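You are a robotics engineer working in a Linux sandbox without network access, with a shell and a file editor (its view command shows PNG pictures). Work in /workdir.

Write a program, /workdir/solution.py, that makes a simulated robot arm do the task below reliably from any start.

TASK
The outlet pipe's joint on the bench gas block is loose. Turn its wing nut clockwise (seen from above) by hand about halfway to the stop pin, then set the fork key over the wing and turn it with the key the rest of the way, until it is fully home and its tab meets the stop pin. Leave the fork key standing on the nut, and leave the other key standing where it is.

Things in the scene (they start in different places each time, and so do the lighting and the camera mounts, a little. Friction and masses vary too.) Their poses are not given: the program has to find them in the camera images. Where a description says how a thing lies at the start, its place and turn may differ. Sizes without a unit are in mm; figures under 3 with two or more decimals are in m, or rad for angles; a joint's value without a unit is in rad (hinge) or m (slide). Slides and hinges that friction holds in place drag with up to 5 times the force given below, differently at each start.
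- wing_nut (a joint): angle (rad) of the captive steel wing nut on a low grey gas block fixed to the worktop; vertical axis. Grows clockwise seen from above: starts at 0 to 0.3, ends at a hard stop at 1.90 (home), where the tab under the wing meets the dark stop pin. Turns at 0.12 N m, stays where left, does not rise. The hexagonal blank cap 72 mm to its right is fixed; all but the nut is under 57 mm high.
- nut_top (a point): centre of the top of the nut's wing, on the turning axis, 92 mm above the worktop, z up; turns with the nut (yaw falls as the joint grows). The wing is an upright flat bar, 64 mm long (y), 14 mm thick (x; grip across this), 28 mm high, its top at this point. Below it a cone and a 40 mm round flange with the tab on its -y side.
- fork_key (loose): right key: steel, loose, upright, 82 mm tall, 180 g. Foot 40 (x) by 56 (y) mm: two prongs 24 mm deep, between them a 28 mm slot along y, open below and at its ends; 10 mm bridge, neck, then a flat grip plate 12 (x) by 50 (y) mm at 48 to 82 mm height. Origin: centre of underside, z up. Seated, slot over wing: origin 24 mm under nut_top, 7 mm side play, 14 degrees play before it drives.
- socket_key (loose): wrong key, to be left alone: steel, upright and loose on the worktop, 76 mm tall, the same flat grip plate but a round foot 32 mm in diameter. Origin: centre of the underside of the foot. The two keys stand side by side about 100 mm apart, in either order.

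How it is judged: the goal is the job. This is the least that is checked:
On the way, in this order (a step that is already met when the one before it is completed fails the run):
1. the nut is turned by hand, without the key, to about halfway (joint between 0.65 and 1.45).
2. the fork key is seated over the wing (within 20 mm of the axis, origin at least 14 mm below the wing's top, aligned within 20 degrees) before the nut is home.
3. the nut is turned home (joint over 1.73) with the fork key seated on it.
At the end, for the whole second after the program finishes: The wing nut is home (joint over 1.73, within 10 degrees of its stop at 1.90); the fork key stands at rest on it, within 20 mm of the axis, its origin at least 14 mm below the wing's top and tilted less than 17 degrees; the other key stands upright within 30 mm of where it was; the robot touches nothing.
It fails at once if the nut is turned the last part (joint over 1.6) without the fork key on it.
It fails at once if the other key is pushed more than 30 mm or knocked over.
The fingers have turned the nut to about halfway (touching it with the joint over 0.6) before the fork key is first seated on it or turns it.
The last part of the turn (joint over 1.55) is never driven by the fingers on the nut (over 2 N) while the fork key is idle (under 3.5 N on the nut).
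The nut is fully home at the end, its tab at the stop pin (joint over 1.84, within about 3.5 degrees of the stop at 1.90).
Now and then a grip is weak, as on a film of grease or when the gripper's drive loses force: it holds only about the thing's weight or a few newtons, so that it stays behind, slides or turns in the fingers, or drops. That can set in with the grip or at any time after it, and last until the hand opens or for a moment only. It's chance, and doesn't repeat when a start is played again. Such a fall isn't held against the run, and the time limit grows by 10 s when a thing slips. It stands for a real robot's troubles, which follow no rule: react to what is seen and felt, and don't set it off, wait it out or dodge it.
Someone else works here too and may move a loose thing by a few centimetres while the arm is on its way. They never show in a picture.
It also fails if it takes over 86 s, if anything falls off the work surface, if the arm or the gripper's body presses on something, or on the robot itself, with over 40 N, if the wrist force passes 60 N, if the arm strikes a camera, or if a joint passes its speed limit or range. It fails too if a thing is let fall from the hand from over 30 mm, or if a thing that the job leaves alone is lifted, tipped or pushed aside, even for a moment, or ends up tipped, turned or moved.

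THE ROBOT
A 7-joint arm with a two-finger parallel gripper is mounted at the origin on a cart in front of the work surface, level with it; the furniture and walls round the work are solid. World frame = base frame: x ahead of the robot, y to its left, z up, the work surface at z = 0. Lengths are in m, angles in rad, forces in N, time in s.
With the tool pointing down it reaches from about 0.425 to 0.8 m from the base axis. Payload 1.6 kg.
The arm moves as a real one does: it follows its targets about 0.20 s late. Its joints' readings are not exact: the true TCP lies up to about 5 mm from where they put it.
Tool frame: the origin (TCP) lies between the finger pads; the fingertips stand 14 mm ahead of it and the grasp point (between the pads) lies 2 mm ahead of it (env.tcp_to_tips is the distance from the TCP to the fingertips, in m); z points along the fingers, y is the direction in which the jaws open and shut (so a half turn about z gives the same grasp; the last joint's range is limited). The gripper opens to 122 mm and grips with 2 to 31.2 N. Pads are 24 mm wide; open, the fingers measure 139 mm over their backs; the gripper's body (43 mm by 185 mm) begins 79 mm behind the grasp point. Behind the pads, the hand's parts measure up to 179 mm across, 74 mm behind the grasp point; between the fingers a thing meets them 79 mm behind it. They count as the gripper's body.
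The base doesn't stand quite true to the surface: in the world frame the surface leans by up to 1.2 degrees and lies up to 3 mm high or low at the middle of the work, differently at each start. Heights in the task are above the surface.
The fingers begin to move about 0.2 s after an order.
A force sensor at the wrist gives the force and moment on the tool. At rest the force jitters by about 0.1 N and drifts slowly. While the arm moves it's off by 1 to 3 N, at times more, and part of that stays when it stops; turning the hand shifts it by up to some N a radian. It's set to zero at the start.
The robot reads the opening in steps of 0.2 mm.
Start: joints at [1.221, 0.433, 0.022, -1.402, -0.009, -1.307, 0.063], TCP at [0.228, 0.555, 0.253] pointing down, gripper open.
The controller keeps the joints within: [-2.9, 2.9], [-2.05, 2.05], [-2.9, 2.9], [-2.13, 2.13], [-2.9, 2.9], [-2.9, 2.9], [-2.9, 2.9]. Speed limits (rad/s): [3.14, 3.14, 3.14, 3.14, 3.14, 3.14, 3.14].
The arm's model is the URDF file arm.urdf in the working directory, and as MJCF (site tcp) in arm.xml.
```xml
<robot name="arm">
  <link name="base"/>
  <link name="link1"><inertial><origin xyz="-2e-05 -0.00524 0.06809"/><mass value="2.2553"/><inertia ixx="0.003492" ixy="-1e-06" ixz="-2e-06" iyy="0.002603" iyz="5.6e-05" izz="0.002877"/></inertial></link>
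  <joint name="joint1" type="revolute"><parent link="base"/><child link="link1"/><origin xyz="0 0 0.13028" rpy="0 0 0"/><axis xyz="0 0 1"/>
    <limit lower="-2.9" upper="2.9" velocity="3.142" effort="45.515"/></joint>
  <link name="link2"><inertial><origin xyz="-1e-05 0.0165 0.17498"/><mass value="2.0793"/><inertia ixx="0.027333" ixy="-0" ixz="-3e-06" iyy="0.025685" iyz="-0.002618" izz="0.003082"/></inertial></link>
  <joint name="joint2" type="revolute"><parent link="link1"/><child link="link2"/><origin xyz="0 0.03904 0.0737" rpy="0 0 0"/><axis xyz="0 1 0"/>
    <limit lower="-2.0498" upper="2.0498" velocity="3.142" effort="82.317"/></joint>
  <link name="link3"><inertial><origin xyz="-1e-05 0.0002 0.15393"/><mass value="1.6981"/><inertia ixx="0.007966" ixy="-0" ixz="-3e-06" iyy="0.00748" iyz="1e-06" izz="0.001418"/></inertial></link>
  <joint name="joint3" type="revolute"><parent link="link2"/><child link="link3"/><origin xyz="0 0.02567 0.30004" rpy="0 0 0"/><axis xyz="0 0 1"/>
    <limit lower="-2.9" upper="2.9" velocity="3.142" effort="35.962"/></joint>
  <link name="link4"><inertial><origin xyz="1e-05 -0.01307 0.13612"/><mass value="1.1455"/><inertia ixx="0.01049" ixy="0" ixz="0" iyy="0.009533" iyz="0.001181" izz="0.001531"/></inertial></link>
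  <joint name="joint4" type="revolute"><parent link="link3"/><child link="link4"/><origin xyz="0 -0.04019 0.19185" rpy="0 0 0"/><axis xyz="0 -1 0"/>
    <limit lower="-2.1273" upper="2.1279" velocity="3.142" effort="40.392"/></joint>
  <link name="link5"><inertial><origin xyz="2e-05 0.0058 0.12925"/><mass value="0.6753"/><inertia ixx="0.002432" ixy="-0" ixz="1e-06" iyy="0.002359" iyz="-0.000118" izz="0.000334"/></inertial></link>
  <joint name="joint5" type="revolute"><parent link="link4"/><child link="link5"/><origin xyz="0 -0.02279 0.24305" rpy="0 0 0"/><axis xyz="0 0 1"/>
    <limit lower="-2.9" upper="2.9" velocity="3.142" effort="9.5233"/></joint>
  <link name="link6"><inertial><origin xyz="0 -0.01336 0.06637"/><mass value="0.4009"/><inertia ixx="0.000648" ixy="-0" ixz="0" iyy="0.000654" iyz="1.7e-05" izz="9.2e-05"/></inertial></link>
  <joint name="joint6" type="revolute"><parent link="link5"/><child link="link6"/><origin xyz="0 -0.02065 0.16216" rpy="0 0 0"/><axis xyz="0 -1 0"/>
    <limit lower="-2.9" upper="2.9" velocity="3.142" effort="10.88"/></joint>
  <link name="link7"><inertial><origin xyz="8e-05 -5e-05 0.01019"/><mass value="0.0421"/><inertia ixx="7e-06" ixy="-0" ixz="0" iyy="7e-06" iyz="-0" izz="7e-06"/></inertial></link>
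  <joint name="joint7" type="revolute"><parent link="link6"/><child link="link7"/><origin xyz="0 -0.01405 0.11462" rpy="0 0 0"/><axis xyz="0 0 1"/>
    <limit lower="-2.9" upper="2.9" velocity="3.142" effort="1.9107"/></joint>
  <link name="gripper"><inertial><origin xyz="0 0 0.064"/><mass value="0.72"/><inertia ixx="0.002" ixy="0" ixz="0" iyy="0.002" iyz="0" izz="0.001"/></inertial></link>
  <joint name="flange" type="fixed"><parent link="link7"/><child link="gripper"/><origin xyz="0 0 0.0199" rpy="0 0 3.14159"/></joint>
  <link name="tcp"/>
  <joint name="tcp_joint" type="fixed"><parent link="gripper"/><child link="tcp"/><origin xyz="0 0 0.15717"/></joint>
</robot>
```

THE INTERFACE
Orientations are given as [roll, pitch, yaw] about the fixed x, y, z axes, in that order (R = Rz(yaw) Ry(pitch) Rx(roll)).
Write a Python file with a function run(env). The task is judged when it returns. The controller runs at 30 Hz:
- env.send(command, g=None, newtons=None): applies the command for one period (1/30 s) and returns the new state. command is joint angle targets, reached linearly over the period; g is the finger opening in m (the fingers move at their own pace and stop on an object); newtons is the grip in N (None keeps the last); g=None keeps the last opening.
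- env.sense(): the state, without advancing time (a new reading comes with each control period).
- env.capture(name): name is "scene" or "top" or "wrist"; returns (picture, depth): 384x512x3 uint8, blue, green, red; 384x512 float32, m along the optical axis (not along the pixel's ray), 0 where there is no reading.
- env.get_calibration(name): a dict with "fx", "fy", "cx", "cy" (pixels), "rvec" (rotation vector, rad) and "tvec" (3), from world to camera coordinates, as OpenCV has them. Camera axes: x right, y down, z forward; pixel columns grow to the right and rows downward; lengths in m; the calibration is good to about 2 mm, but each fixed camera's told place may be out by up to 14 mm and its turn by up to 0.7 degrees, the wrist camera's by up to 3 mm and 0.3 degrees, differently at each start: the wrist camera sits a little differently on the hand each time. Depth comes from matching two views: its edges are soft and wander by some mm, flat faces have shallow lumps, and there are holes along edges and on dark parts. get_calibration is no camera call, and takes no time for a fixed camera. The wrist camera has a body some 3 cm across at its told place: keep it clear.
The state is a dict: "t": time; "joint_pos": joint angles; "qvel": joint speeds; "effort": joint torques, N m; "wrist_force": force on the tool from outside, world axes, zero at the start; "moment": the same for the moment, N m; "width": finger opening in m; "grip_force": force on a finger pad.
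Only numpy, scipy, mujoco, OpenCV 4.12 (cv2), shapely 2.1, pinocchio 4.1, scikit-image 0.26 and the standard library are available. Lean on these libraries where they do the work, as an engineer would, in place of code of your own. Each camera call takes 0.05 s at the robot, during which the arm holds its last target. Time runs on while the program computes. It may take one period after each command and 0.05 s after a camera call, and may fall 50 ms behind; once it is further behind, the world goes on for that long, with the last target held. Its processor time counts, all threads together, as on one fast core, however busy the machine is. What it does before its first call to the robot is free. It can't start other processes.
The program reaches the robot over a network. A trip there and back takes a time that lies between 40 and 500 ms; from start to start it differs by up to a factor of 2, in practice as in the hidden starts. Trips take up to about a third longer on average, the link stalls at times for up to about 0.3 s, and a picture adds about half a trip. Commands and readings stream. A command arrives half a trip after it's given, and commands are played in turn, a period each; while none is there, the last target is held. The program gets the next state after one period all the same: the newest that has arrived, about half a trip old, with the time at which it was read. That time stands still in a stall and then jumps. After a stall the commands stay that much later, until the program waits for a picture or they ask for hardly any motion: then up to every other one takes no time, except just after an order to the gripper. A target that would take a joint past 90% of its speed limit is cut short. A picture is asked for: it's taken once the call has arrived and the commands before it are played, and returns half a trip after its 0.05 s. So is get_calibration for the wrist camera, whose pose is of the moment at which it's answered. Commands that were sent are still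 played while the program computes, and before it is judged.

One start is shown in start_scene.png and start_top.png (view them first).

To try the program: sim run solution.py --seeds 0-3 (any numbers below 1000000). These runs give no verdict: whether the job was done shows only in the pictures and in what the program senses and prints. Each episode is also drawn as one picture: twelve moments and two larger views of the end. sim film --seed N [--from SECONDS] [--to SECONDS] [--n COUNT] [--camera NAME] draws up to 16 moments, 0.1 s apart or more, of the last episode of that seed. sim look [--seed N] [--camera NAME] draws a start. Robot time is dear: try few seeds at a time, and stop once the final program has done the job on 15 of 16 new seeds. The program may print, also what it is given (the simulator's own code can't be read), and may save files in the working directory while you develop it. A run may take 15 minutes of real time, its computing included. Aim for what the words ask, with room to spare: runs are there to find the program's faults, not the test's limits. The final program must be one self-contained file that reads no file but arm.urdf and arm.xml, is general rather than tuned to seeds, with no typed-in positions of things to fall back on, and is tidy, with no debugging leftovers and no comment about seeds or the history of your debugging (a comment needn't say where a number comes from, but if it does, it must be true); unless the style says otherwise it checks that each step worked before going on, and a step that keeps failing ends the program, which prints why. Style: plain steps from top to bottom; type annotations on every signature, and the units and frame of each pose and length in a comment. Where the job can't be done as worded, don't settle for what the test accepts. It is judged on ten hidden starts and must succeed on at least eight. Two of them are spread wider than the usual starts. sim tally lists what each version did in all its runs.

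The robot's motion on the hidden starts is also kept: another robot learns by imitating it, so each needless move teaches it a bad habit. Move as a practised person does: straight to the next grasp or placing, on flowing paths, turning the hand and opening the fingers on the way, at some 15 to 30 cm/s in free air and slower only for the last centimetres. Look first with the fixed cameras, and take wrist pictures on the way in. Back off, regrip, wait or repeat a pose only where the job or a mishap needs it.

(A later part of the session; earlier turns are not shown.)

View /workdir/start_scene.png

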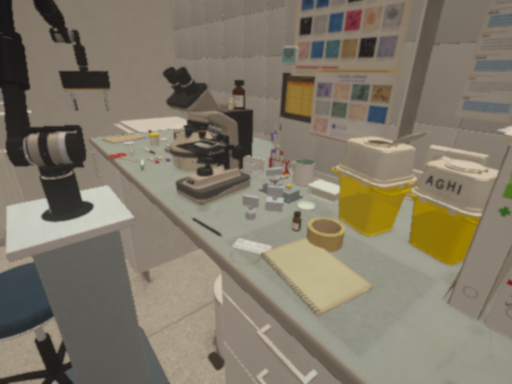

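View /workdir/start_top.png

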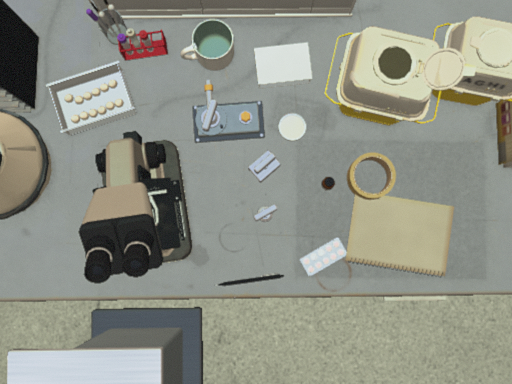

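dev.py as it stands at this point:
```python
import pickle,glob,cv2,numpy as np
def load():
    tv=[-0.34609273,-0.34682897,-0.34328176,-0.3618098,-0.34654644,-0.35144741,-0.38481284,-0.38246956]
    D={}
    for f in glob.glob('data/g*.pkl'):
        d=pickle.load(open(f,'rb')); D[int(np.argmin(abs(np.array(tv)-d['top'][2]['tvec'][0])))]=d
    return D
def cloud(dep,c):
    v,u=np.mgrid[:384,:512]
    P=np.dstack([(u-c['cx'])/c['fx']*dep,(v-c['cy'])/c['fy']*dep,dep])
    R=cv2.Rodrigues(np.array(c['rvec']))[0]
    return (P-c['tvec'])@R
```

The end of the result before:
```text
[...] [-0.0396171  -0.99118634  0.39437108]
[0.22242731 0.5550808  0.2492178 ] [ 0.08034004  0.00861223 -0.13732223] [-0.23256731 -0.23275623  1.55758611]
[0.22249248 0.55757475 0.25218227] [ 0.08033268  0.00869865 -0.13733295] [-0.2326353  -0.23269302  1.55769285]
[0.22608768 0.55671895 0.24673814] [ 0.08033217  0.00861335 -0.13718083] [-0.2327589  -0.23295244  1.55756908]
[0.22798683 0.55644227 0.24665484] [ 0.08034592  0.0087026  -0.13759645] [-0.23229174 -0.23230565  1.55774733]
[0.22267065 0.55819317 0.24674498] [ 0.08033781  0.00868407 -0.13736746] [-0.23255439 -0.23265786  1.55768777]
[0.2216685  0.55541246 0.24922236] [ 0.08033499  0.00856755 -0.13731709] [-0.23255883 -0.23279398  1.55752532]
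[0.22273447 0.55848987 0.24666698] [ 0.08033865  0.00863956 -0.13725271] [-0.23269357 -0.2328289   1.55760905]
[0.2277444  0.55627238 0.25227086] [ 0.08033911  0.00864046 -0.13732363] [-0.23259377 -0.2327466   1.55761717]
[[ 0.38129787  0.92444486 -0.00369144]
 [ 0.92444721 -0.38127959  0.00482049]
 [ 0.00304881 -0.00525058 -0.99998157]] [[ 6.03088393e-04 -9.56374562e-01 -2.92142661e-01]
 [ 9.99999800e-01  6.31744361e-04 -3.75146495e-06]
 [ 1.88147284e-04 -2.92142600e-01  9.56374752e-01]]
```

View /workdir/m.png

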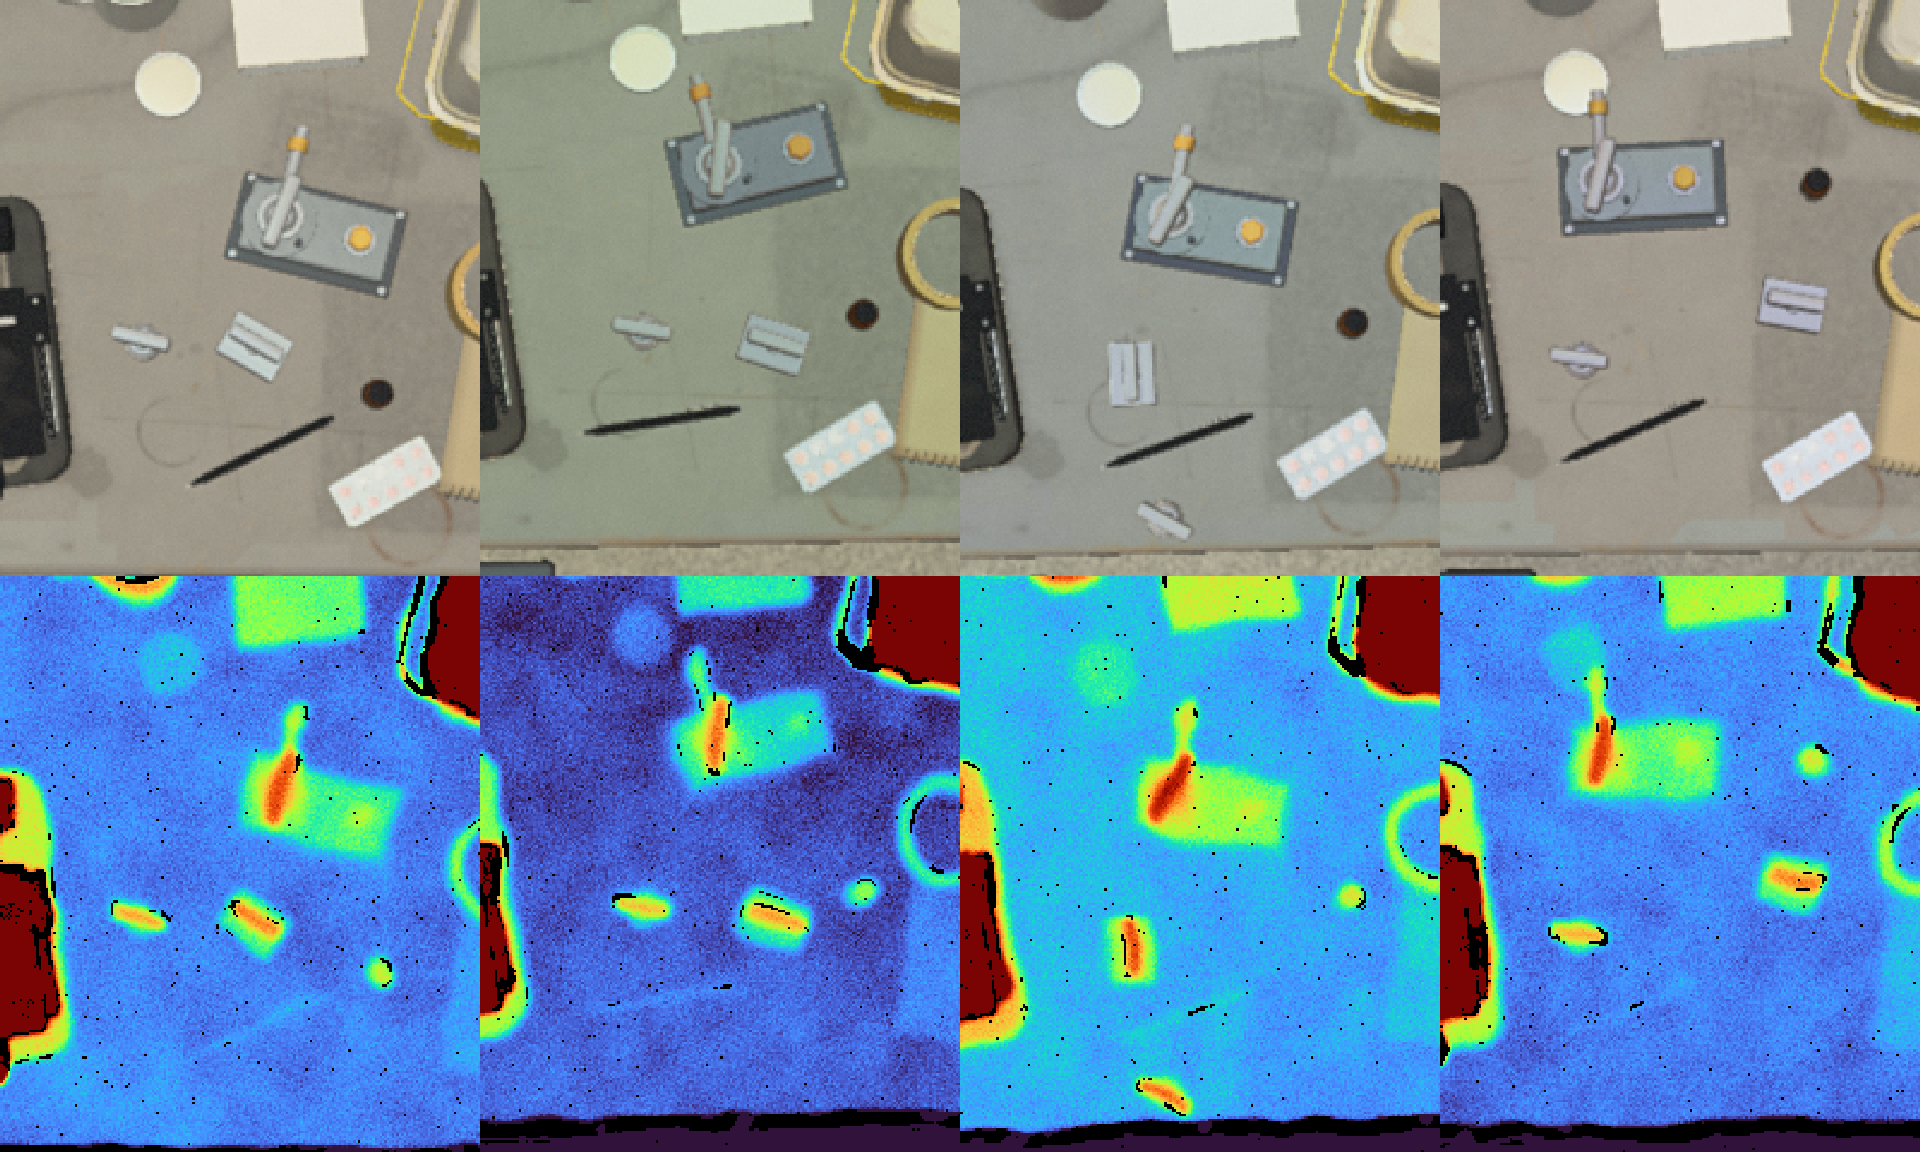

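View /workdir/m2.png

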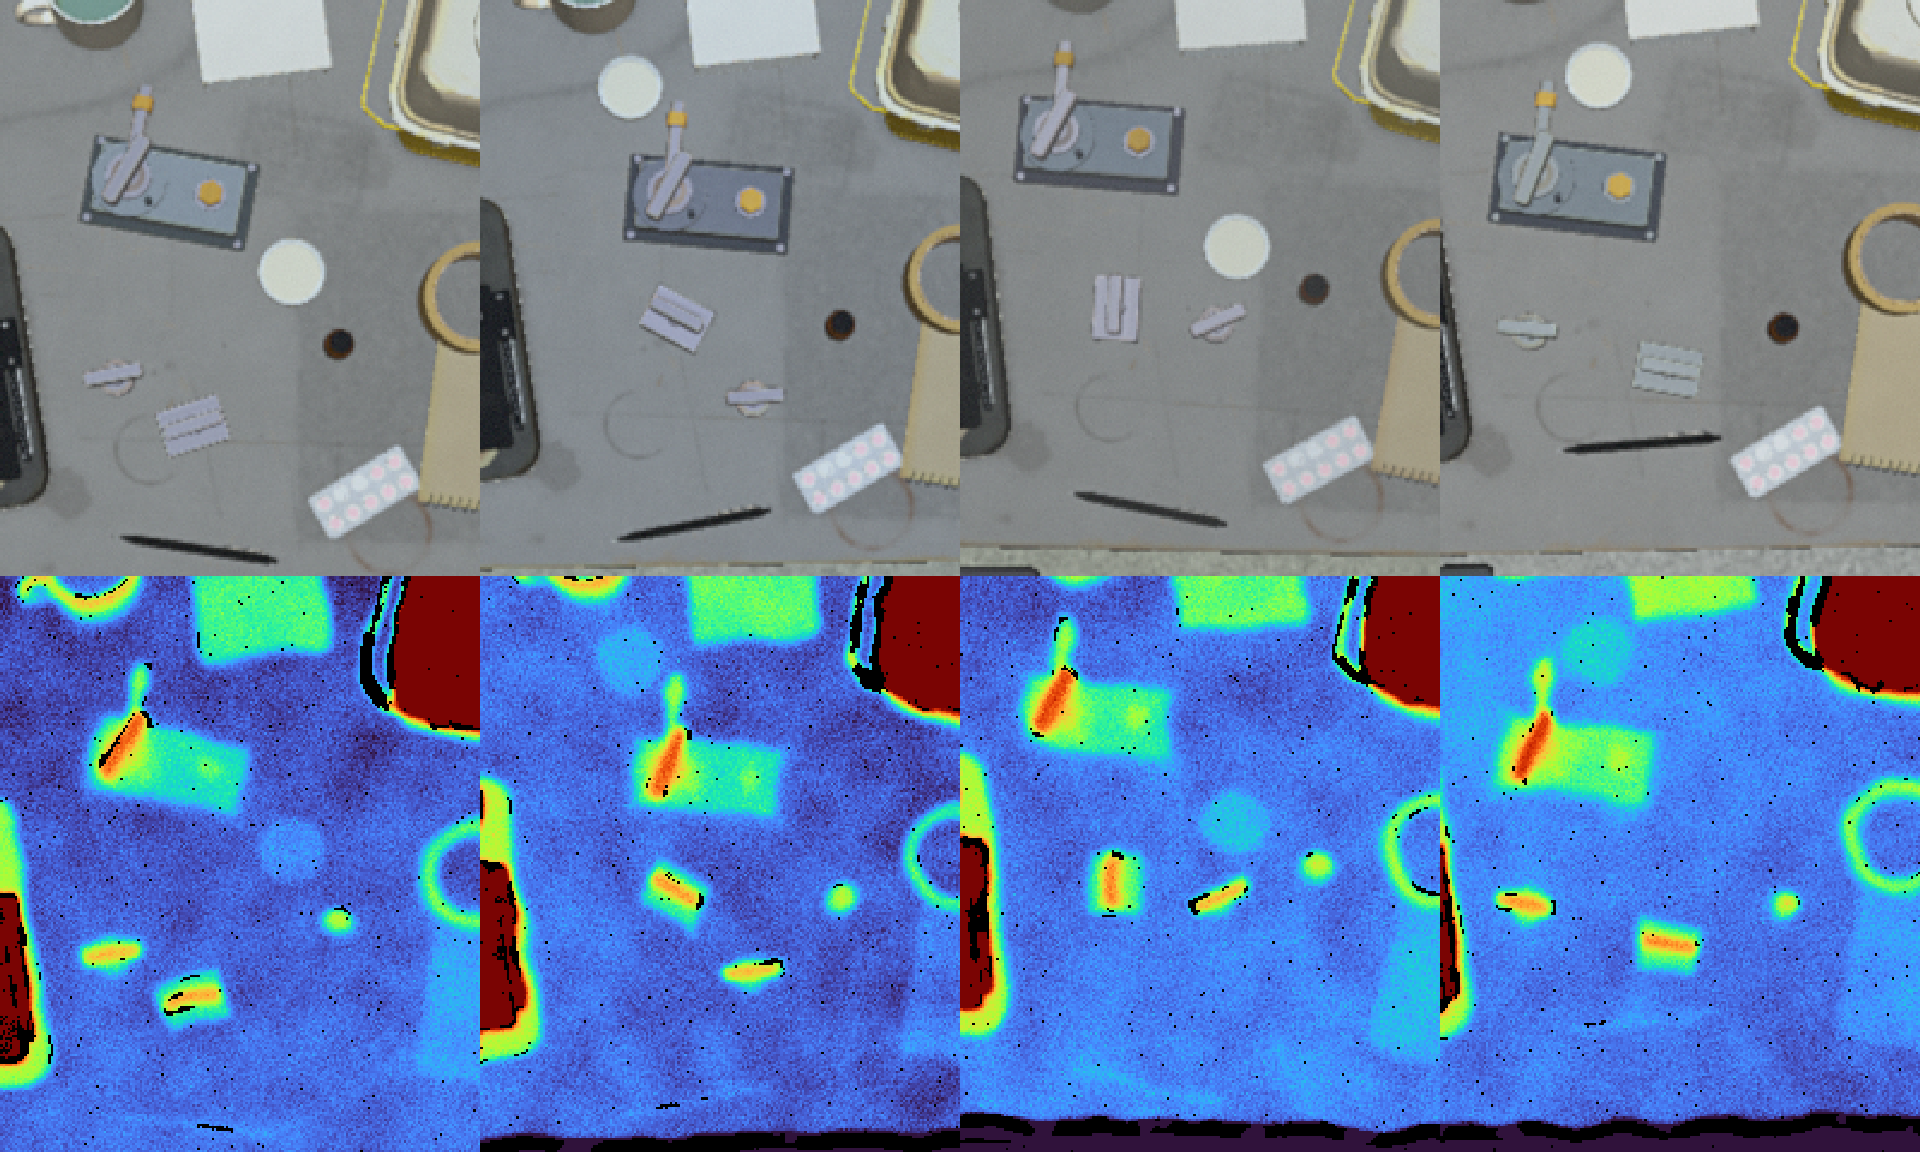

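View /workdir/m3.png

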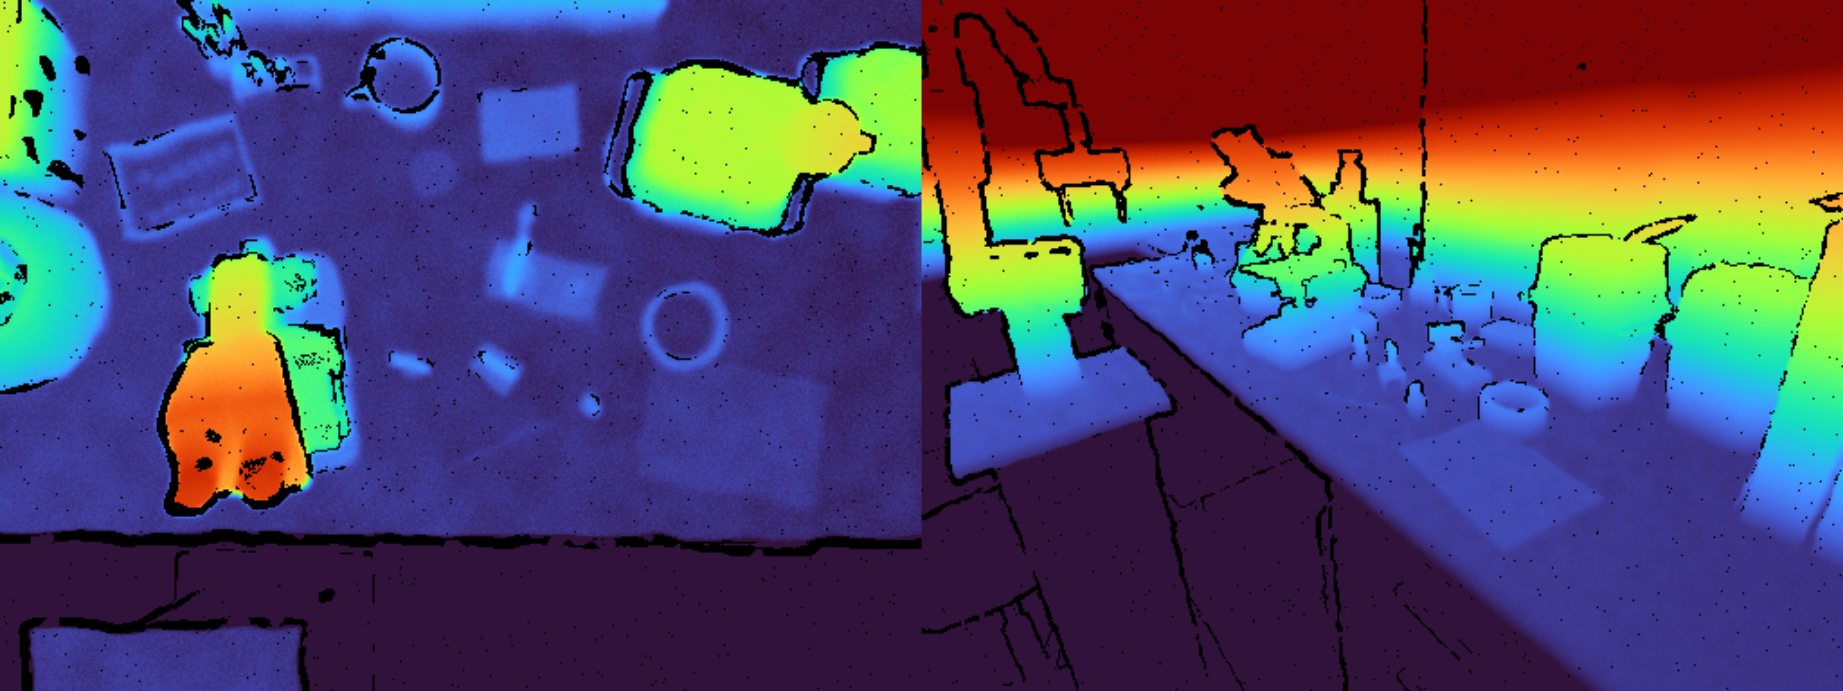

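```bash
cd /workdir; python -c "
from dev import *
D=load()
outs=[]
for s in (0,2):
  H=np.full((220,380),-.05)
  for n in ('top','scene'):
    im,dep,c=D[s][n]; P=cloud(dep,c)[dep>0]
    i=((0.9-P[:,0])/.005).astype(int); j=((0.9-P[:,1])/.005).astype(int)
    k=(i>=0)&(i<220)&(j>=0)&(j<380)
    np.maximum.at(H,(i[k],j[k]),P[k,2])
  h=cv2.applyColorMap(np.clip((H+.02)/.55*255,0,255).astype('u1'),cv2.COLORMAP_TURBO)
  h=cv2.resize(h,None,fx=4,fy=4,interpolation=0)
  for a in np.arange(-.9,.91,.1):
    p=int((0.9-a)/.005*4); cv2.line(h,(p,0),(p,2000),(90,90,90));cv2.line(h,(0,p),(2000,p),(90,90,90))
    cv2.putText(h,'%.1f'%a,(p,12),0,.45,(255,255,255));cv2.putText(h,'%.1f'%a,(0,p),0,.45,(255,255,255))
  outs.append(h)
  print(H[60:130,170:230].max())
cv2.imwrite('m.png',np.vstack(outs))
cv2.imwrite('m2.png',cv2.resize(D[2]['scene'][0][:260,:340],None,fx=4,fy=4,interpolation=cv2.INTER_CUBIC))
"
```

View /workdir/m.png

View /workdir/m2.png

```text
0.43369913033480656
0.43248843749317933
```

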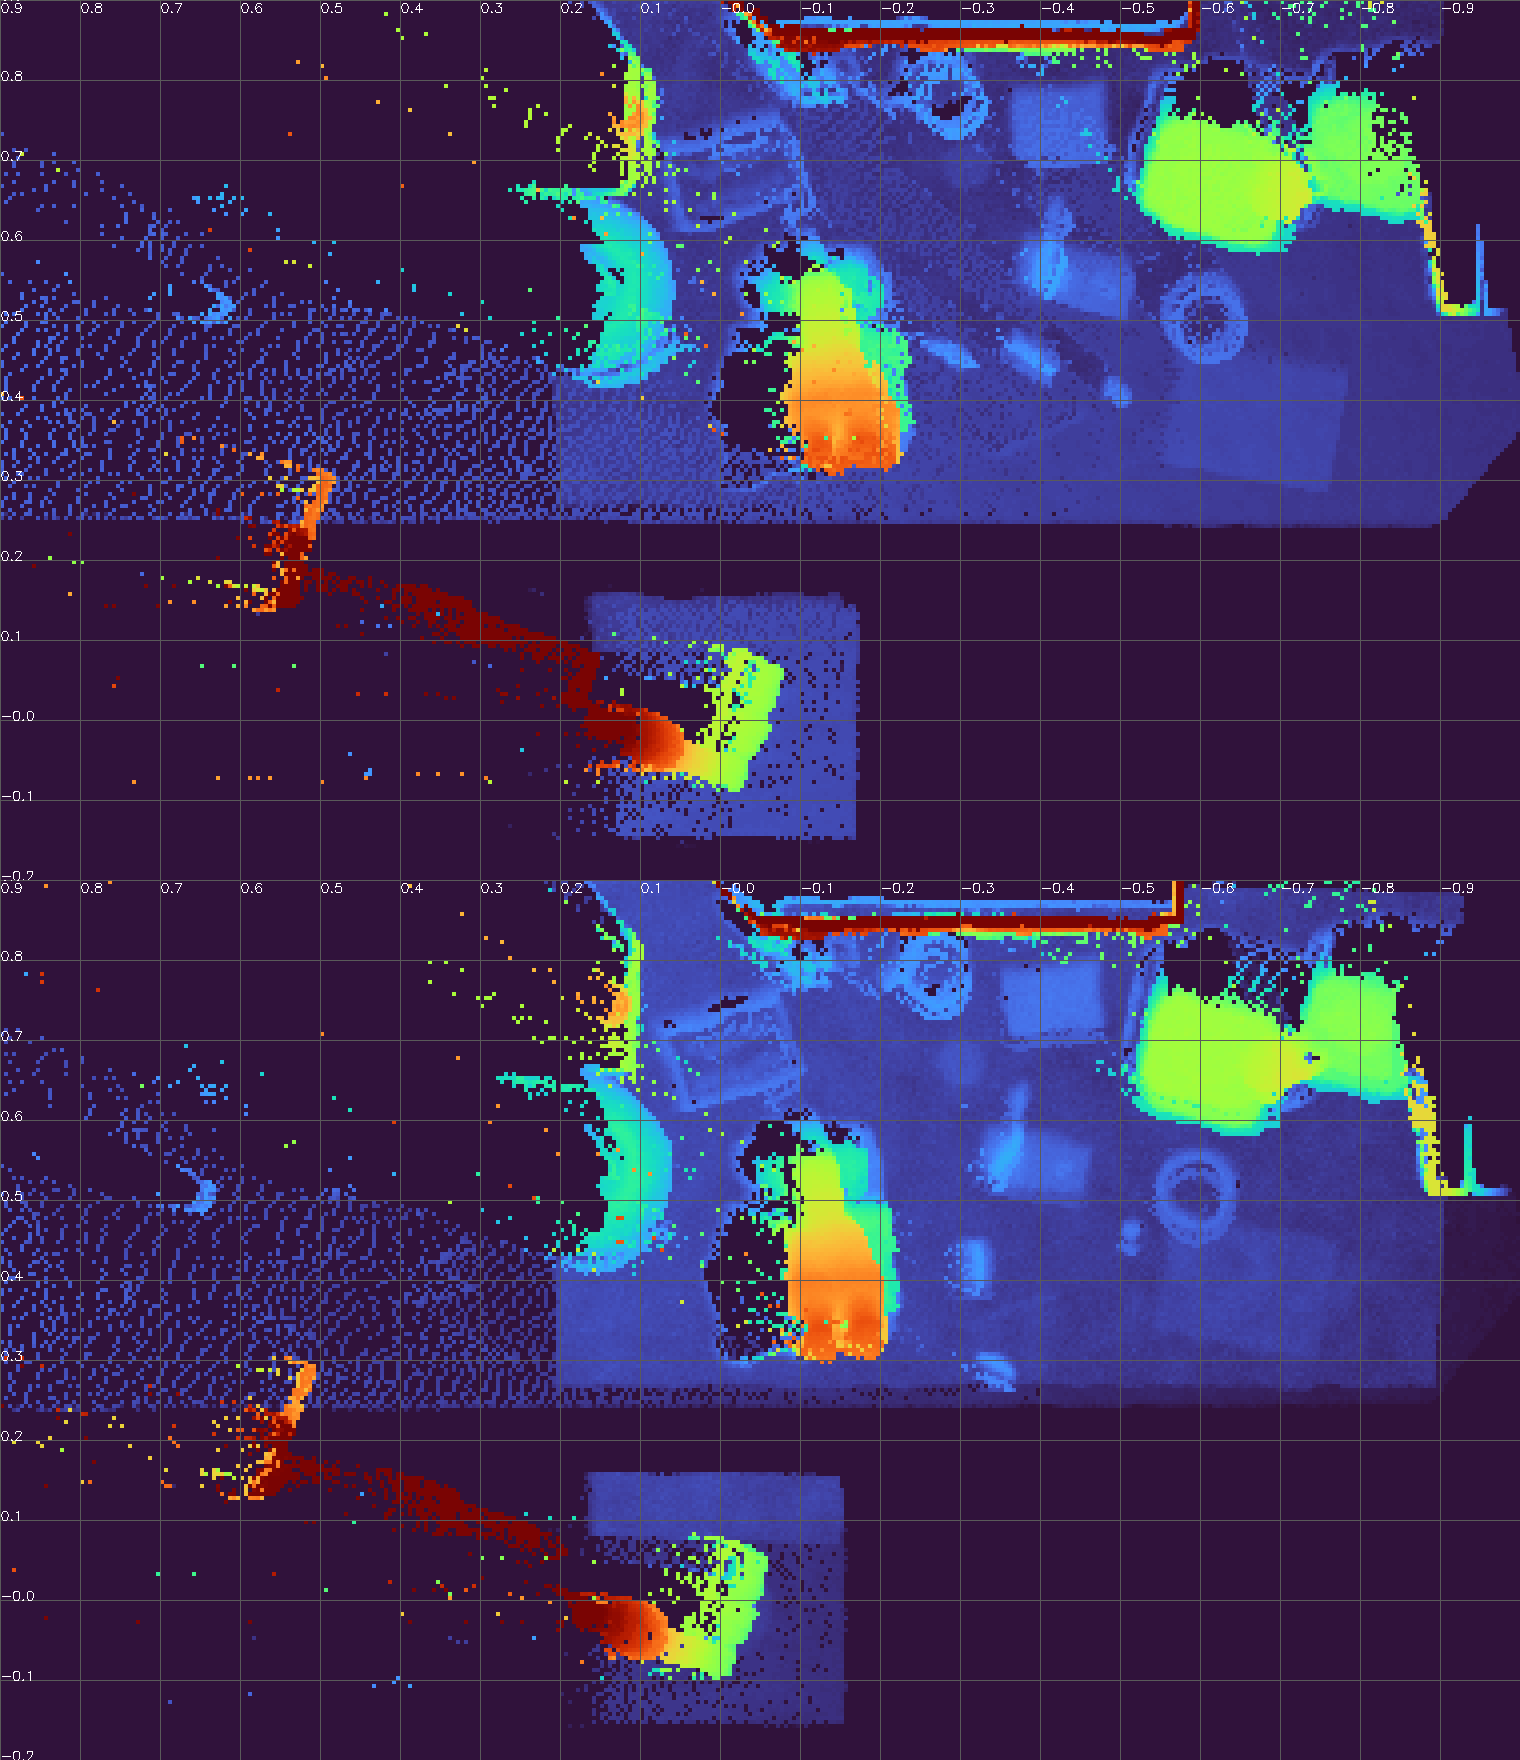

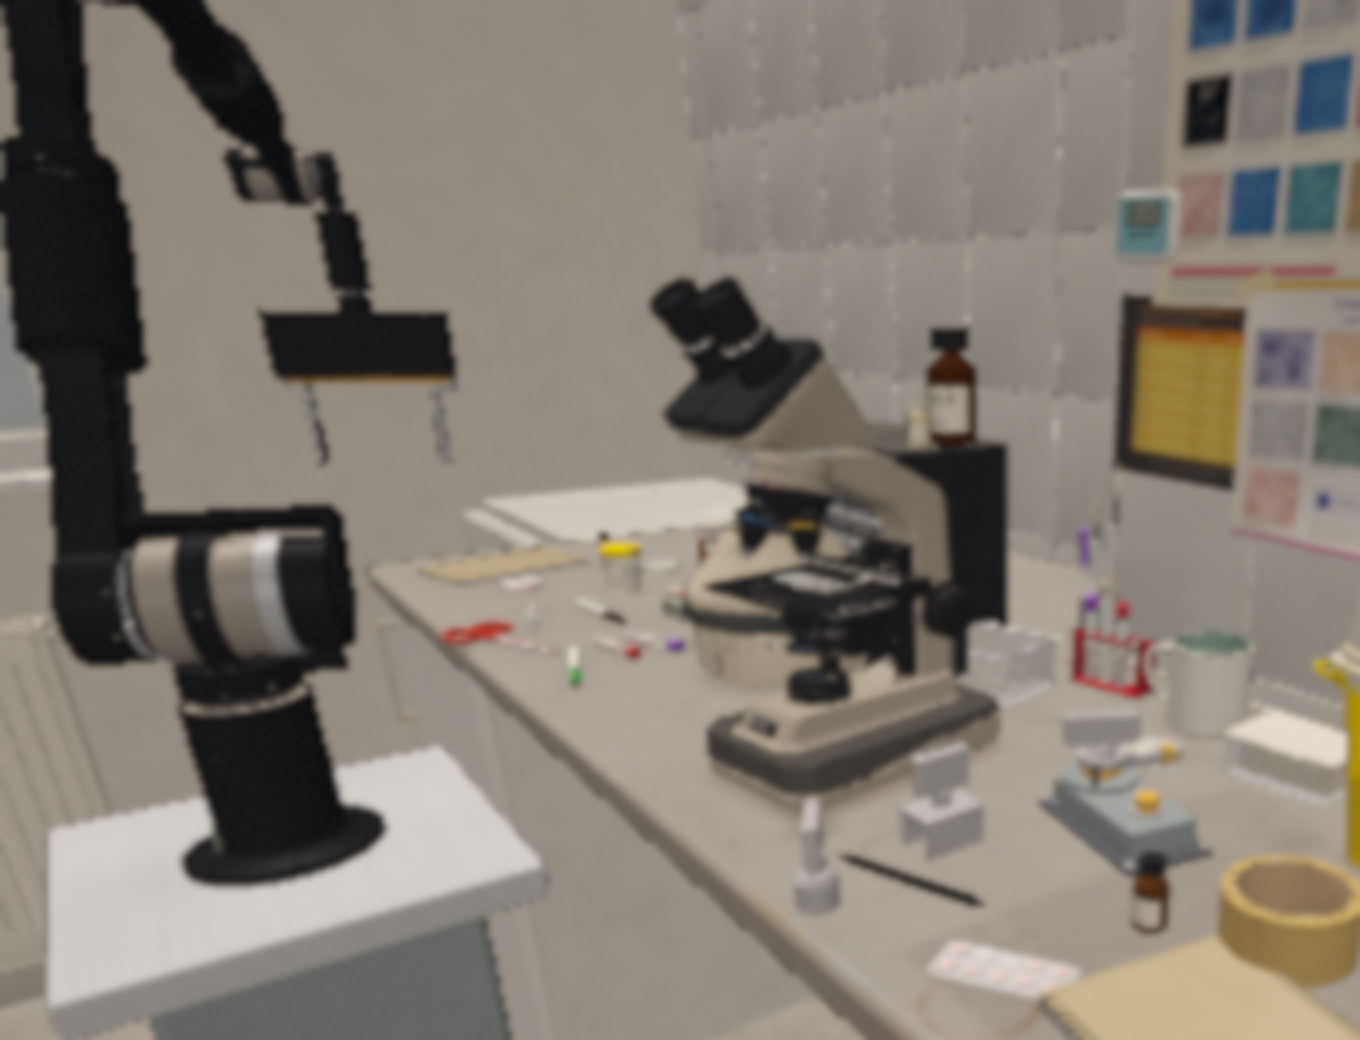

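```bash
cd /workdir; rm pics/*; for s in $(seq 8 39); do sim look --seed $s --camera top; done > looks.txt; python -c "
import cv2,numpy as np
fs=[l.split()[-1] for l in open('looks.txt')]
ims=[]
for s,f in enumerate(fs):
    i=cv2.resize(cv2.imread(f)[50:310,140:370],None,fx=1.05,fy=1.05); cv2.putText(i,str(s+8),(5,20),0,.7,(0,0,255),2); ims.append(i)
cv2.imwrite('m.png',np.vstack([np.hstack(ims[k:k+8]) for k in range(0,32,8)]))
"
```

View /workdir/m.png

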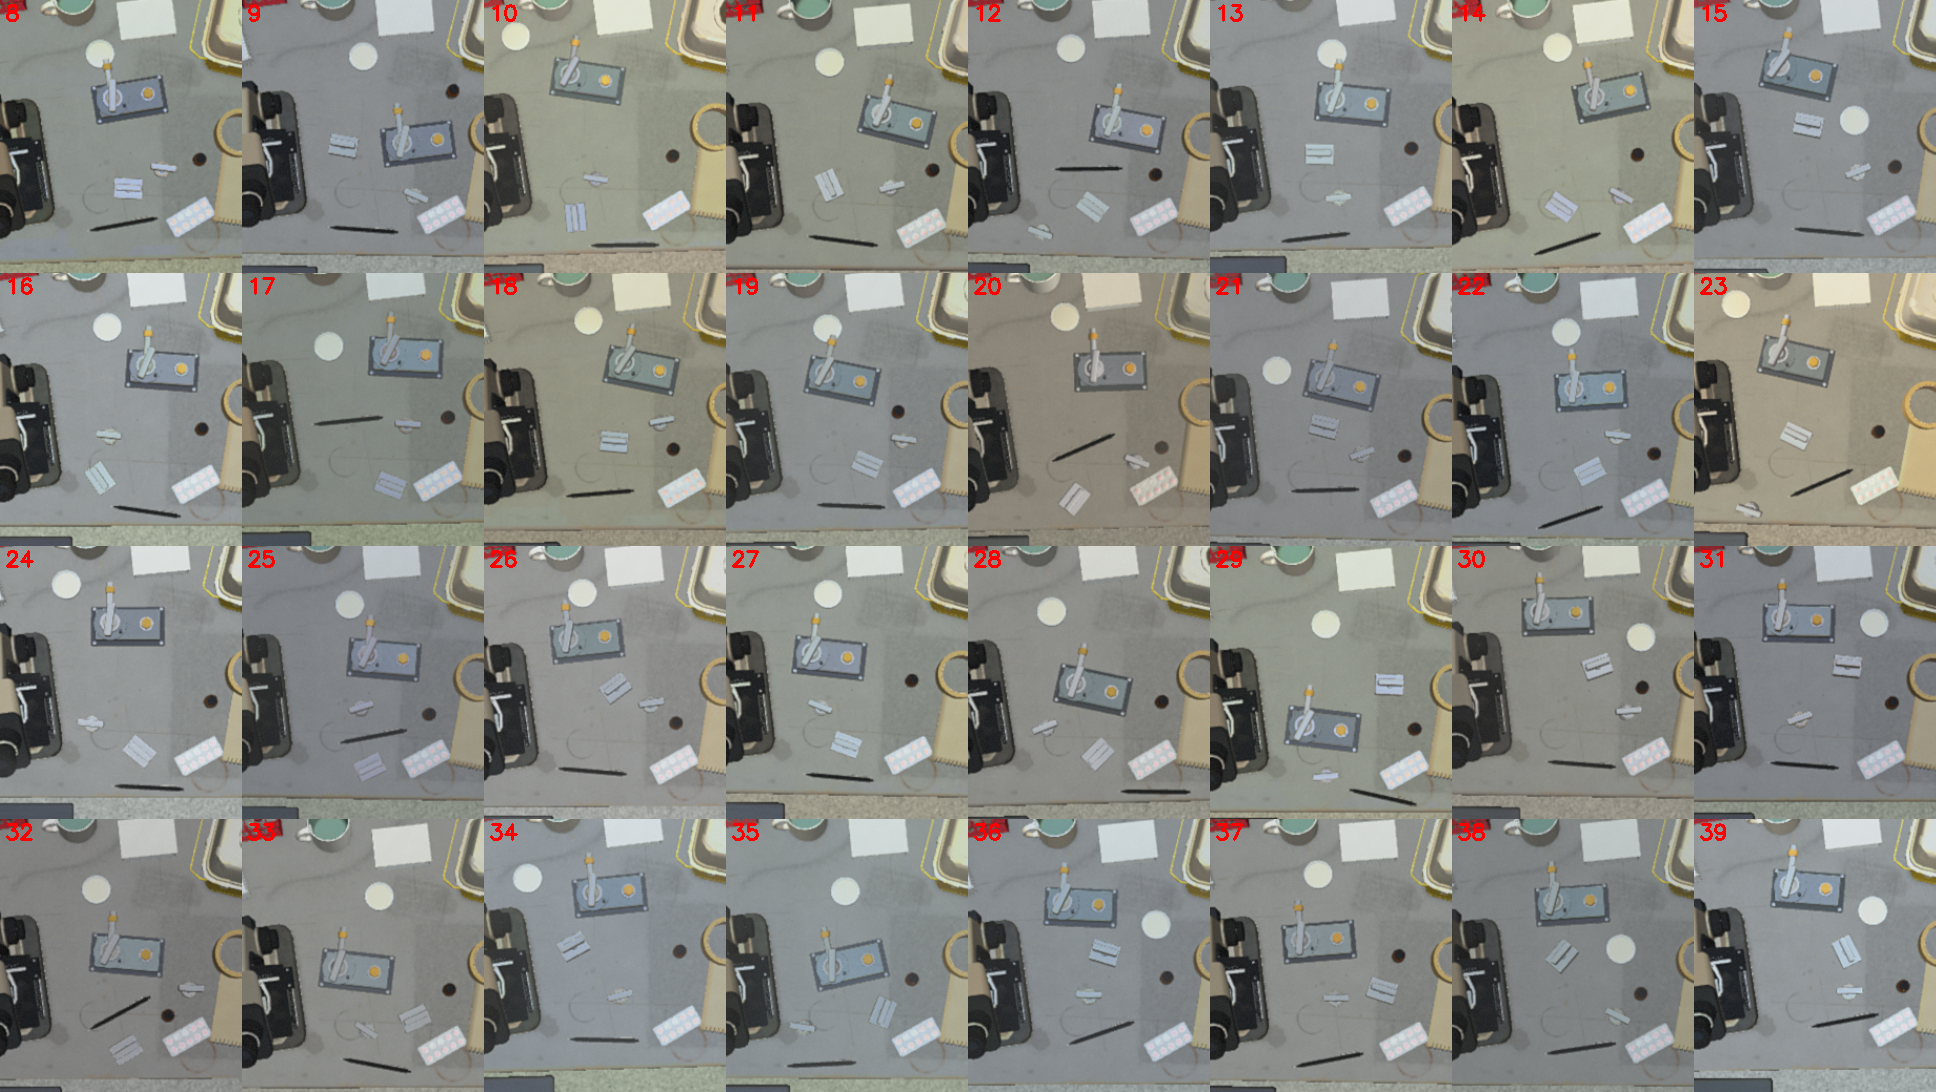

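```bash
cd /workdir; cat > p1.py <<'E'
from dev import *
from scipy import ndimage
import time
def plane(P):
    Q=P[(abs(P[:,2])<.04)&(P[:,0]>.28)][::7]
    A=np.c_[Q[:,:2],np.ones(len(Q))]; k=np.ones(len(Q),bool)
    for tol in (.015,.008,.005,.004,.004):
        c=np.linalg.lstsq(A[k],Q[k,2],rcond=None)[0]; k=abs(Q[:,2]-A@c)<tol
    return c
def bars(im,dep,cal):
    ok=dep>0
    idx=ndimage.distance_transform_edt(~ok,return_distances=False,return_indices=True)
    P=cloud(dep[tuple(idx)],cal); c=plane(P[ok])
    h=P[...,2]-P[...,:2]@c[:2]-c[2]
    lab,n=ndimage.label(h>.06)
    out=[]
    for i,sl in enumerate(ndimage.find_objects(lab),1):
        m=lab[sl]==i
        if m.sum()<30: continue
        top=np.percentile(h[sl][m],90)
        if top>.11: continue
        m&=h[sl]>top-.018
        xy=P[sl][m][:,:2]; ctr=xy.mean(0); w,v=np.linalg.eigh(np.cov(xy.T))
        wd,L=np.sqrt(12*w); a=v[:,1]
        d=P[...,:2]-ctr; u=abs(d@a); t=abs(d@v[:,0])
        near=(u<.03)&(t<.03)
        out.append((ctr,np.arctan(a[1]/a[0]),top,L,wd,np.median(h[(u>.012)&(u<.025)&(t>.012)&(t<.019)]),np.median(h[(u<.02)&(t>.028)&(t<.04)]),np.percentile(h[(u<.02)&(t>.03)&(t<.05)],75)))
    return c,out
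if __name__=='__main__':
  D=load()
  np.set_printoptions(precision=3,suppress=True)
  for s in range(8):
    t=time.time();c,o=bars(*D[s]['top']); print(s,c,time.time()-t)
    for b in o: print('   ',b[0],np.array(b[1:]))
E
python p1.py
```

```text
0 [-0.005  0.011  0.008] 0.1447150707244873
    [ 0.854 -0.254] [-1.494  0.104  0.614  0.07   0.049  0.032  0.034]
    [ 0.822 -0.278] [1.424 0.077 0.077 0.024 0.009 0.006 0.065]
    [ 0.798 -0.137] [0.427 0.095 0.016 0.011 0.003 0.026 0.052]
    [ 0.76  -0.266] [1.281 0.073 0.111 0.031 0.011 0.003 0.006]
    [ 0.569 -0.404] [-0.312  0.087  0.057  0.017  0.041  0.027  0.03 ]
    [ 0.458 -0.384] [ 1.009  0.076  0.039  0.012  0.026 -0.001  0.001]
    [ 0.461 -0.284] [ 1.27   0.069  0.033  0.007 -0.002 -0.002  0.   ]
1 [-0.021  0.008  0.005] 0.1163172721862793
    [ 0.791 -0.24 ] [-0.959  0.077  0.117  0.044  0.01   0.01   0.02 ]
    [ 0.777 -0.084] [-1.567  0.098  0.038  0.023  0.039  0.004  0.013]
    [ 0.775 -0.118] [0.673 0.094 0.021 0.012 0.019 0.01  0.021]
    [ 0.734 -0.259] [-1.518  0.073  0.068  0.023  0.001  0.002  0.007]
    [ 0.571 -0.376] [-0.123  0.09   0.054  0.015  0.04   0.032  0.033]
    [ 0.428 -0.312] [1.377 0.073 0.035 0.009 0.004 0.    0.002]
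    [ 0.417 -0.424] [1.249 0.078 0.047 0.013 0.032 0.002 0.004]
2 [0.007 0.017 0.014] 0.11893033981323242
    [ 0.821 -0.268] [-1.369  0.072  0.079  0.03   0.007  0.008  0.029]
    [ 0.792 -0.103] [1.547 0.099 0.036 0.019 0.004 0.002 0.026]
    [ 0.797 -0.131] [0.289 0.093 0.02  0.014 0.003 0.028 0.051]
    [ 0.774 -0.227] [-1.027  0.074  0.029  0.017  0.031  0.006  0.016]
    [ 0.752 -0.277] [-1.428  0.074  0.069  0.025 -0.002  0.003  0.006]
    [ 0.554 -0.359] [-0.591  0.09   0.054  0.014  0.041  0.031  0.033]
    [ 0.422 -0.323] [0.098 0.077 0.044 0.011 0.027 0.001 0.002]
    [ 0.295 -0.346] [ 1.076  0.071  0.039  0.009  0.003 -0.003  0.001]
3 [ 0.015 -0.004 -0.007] 0.09727358818054199
    [ 0.859 -0.339] [-1.547  0.069  0.073  0.006  0.001  0.003  0.004]
    [ 0.782 -0.278] [-0.324  0.075  0.106  0.091  0.024  0.048  0.061]
    [ 0.576 -0.324] [-0.195  0.088  0.054  0.014  0.039  0.026  0.03 ]
    [ 0.466 -0.489] [ 1.349  0.076  0.042  0.015  0.03  -0.002 -0.001]
    [ 0.422 -0.304] [ 1.42   0.07   0.035  0.009  0.002 -0.     0.002]
4 [-0.016 -0.001  0.002] 0.10992836952209473
    [ 0.802 -0.267] [-1.465  0.073  0.088  0.031  0.008  0.009  0.097]
    [ 0.776 -0.107] [-1.492  0.097  0.055  0.021  0.009  0.002  0.017]
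    [ 0.756 -0.225] [-0.975  0.072  0.03   0.015  0.029  0.003  0.015]
    [ 0.737 -0.277] [-1.259  0.074  0.069  0.022  0.001  0.003  0.007]
    [ 0.604 -0.292] [-0.607  0.091  0.057  0.013  0.043  0.029  0.029]
    [ 0.431 -0.276] [-1.463  0.072  0.038  0.01   0.005  0.001  0.002]
    [ 0.392 -0.343] [-1.377  0.074  0.043  0.011  0.026 -0.001  0.001]
5 [-0.     0.016  0.002] 0.11790251731872559
    [ 0.81  -0.273] [-1.331  0.075  0.08   0.026  0.005  0.009  0.081]
    [ 0.784 -0.111] [-1.471  0.103  0.042  0.02   0.005  0.003  0.038]
    [ 0.789 -0.142] [0.829 0.093 0.02  0.014 0.014 0.008 0.012]
    [ 0.764 -0.234] [-1.103  0.072  0.028  0.014  0.021  0.003  0.005]
    [ 0.746 -0.281] [-1.451  0.071  0.062  0.018  0.004  0.005  0.009]
    [ 0.576 -0.344] [-0.371  0.089  0.054  0.015  0.04   0.028  0.029]
    [ 0.47  -0.348] [ 0.994  0.077  0.041  0.013  0.028 -0.001  0.   ]
    [ 0.399 -0.412] [-1.424  0.071  0.037  0.009  0.002  0.     0.002]
6 [-0.013 -0.004  0.005] 0.12025237083435059
    [ 0.86 -0.52] [ 1.545  0.076  0.101  0.009 -0.     0.002  0.004]
    [ 0.811 -0.27 ] [-1.365  0.075  0.078  0.027  0.012  0.009  0.026]
    [ 0.781 -0.114] [-1.401  0.102  0.057  0.016  0.003  0.005  0.021]
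    [ 0.763 -0.233] [-1.235  0.073  0.027  0.014  0.024  0.002  0.007]
    [ 0.743 -0.283] [-1.323  0.074  0.066  0.019 -0.002  0.004  0.009]
    [ 0.616 -0.265] [-0.433  0.091  0.053  0.016  0.043  0.032  0.032]
    [ 0.462 -0.318] [ 0.014  0.076  0.041  0.013  0.032 -0.     0.001]
    [ 0.451 -0.41 ] [-1.122  0.068  0.04   0.007  0.002 -0.001  0.003]
7 [ 0.018  0.015 -0.002] 0.10149955749511719
    [ 0.773 -0.268] [-0.138  0.074  0.112  0.088  0.01   0.054  0.058]
    [ 0.777 -0.106] [1.552 0.098 0.037 0.02  0.006 0.002 0.02 ]
    [ 0.786 -0.137] [0.214 0.093 0.015 0.014 0.002 0.012 0.058]
    [ 0.573 -0.286] [-0.443  0.09   0.055  0.013  0.039  0.026  0.029]
    [ 0.444 -0.277] [1.341 0.072 0.035 0.01  0.002 0.001 0.002]
    [ 0.409 -0.398] [ 1.387  0.077  0.042  0.011  0.027 -0.     0.002]
```

```bash
cd /workdir; cat > e1.py <<'E'
import pickle,sys,mujoco,numpy as np
sys.path.insert(0,'/workdir')
from p1 import *
from scipy.spatial.transform import Rotation as Rot
M=mujoco.MjModel.from_xml_path('arm.xml');Dt=mujoco.MjData(M)
def fk(q):
    Dt.qpos[:]=q;mujoco.mj_kinematics(M,Dt);return Dt.site_xpos[0].copy(),Dt.site_xmat[0].reshape(3,3).copy()
def pose(q):
    p,R=fk(q);return np.r_[p,np.arctan2(R[1,0],R[0,0])]
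def ik(P,q):
    q=q.copy();Rg=Rot.from_euler('z',P[3]).as_matrix()@np.diag([1,-1,-1]);J=np.zeros((6,7))
    for _ in range(3):
        p,R=fk(q);mujoco.mj_comPos(M,Dt);mujoco.mj_jacSite(M,Dt,J[:3],J[3:],0)
        e=np.r_[P[:3]-p,Rot.from_matrix(Rg@R.T).as_rotvec()]
        k=[0,1,3,4,5,6];q[k]+=np.linalg.solve(J[:,k],e)
    return q
def run(env):
    log=[];pics=[]
    top=env.capture('top');cal=env.get_calibration('top');wc=env.get_calibration('wrist');s0=env.sense()
    c,o=bars(*top,cal)
    o=[b for b in o if b[0][0]<.7 and b[5]>.018]
    nut=max(o,key=lambda b:b[7]);fork=min(o,key=lambda b:b[7])
    q=np.array(s0['joint_pos']);cur=pose(q)
    def go(ctrl,v=.25,g=.05):
        nonlocal q,cur
        C=np.array([cur]+ctrl);t=np.linspace(0,1,200)[:,None]
        from scipy.interpolate import BPoly
        P=BPoly(C[:,None,:],[0,1])(t[:,0]);s=np.r_[0,np.cumsum(np.linalg.norm(np.diff(P,axis=0)*[1,1,1,.15],axis=1))]
        n=max(1,int(s[-1]/v*30));vel=np.convolve(np.ones(n),np.hanning(18));ss=np.cumsum(vel)/vel.sum()*s[-1]
        for x in ss:
            cur=np.array([np.interp(x,s,P[:,i]) for i in range(4)]);q=ik(cur,q);st=env.send(q,g);log.append((cur,q,st))
    def pic(n):
        a=env.sense();im=env.capture('wrist');b=env.sense();k=env.get_calibration('wrist');pics.append((n,im,k,a,b,env.sense(),cur))
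        for _ in range(10):log.append((cur,q,env.send(q)))
    G=np.r_[nut[0],.19,nut[1]]
    go([np.r_[.35,.2,.62,.8],np.r_[G[0]-.03,G[1]-.1,.8,G[3]],G]);pic('nut')
    go([G-[0,0,.04,0]],.1);pic('nut')
    go([G-[0,0,.04,.85]]);pic('nut')
    y=fork[1] if fork[1]<.6 else fork[1]-np.pi
    G=np.r_[fork[0],.19,y]
    if G[1]>-.34: G[1]=-.34
    go([G]);pic('fork')
    go([G-[0,0,.04,0]],.1);pic('fork')
    for d in ([.01,0,0,0],[-.01,0,0,0],[0,-.01,0,0],[0,.01,0,0],[0,0,.01,0],[0,0,-.01,0]):
        go([cur+d],.01)
    pickle.dump(dict(log=log,pics=pics,top=(top,cal),wc=wc,s0=s0,nut=nut,fork=fork,scene=env.capture('scene')),open(f'data/e1_{abs(cal["tvec"][0]):.5f}.pkl','wb'))
E
sim run e1.py --seeds 1-2; ls data
```

```text
seed 1: ran (26.79 s, 0.13 s of it while the program computed)
  peaks (forces smoothed over 0.04 s; joint_speed as a share of its limit): {'wrist_N': 1.2, 'joint_speed': 0.5}
seed 2: ran (28.82 s, 0.08 s of it while the program computed)
  peaks (forces smoothed over 0.04 s; joint_speed as a share of its limit): {'wrist_N': 1.33, 'joint_speed': 0.5}; upsets: ['fork_key was moved 19 mm at 9.3 s']
seed 1 drawn, picture: /workdir/pics/film_10_1.png
seed 2 drawn, picture: /workdir/pics/film_10_2.png
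2 run
e1_0.34328.pkl
e1_0.34683.pkl
g0_1015.pkl
g1_1010.pkl
g2_1014.pkl
g3_1008.pkl
g4_1046.pkl
g5_1043.pkl
g6_1049.pkl
g7_1052.pkl
```

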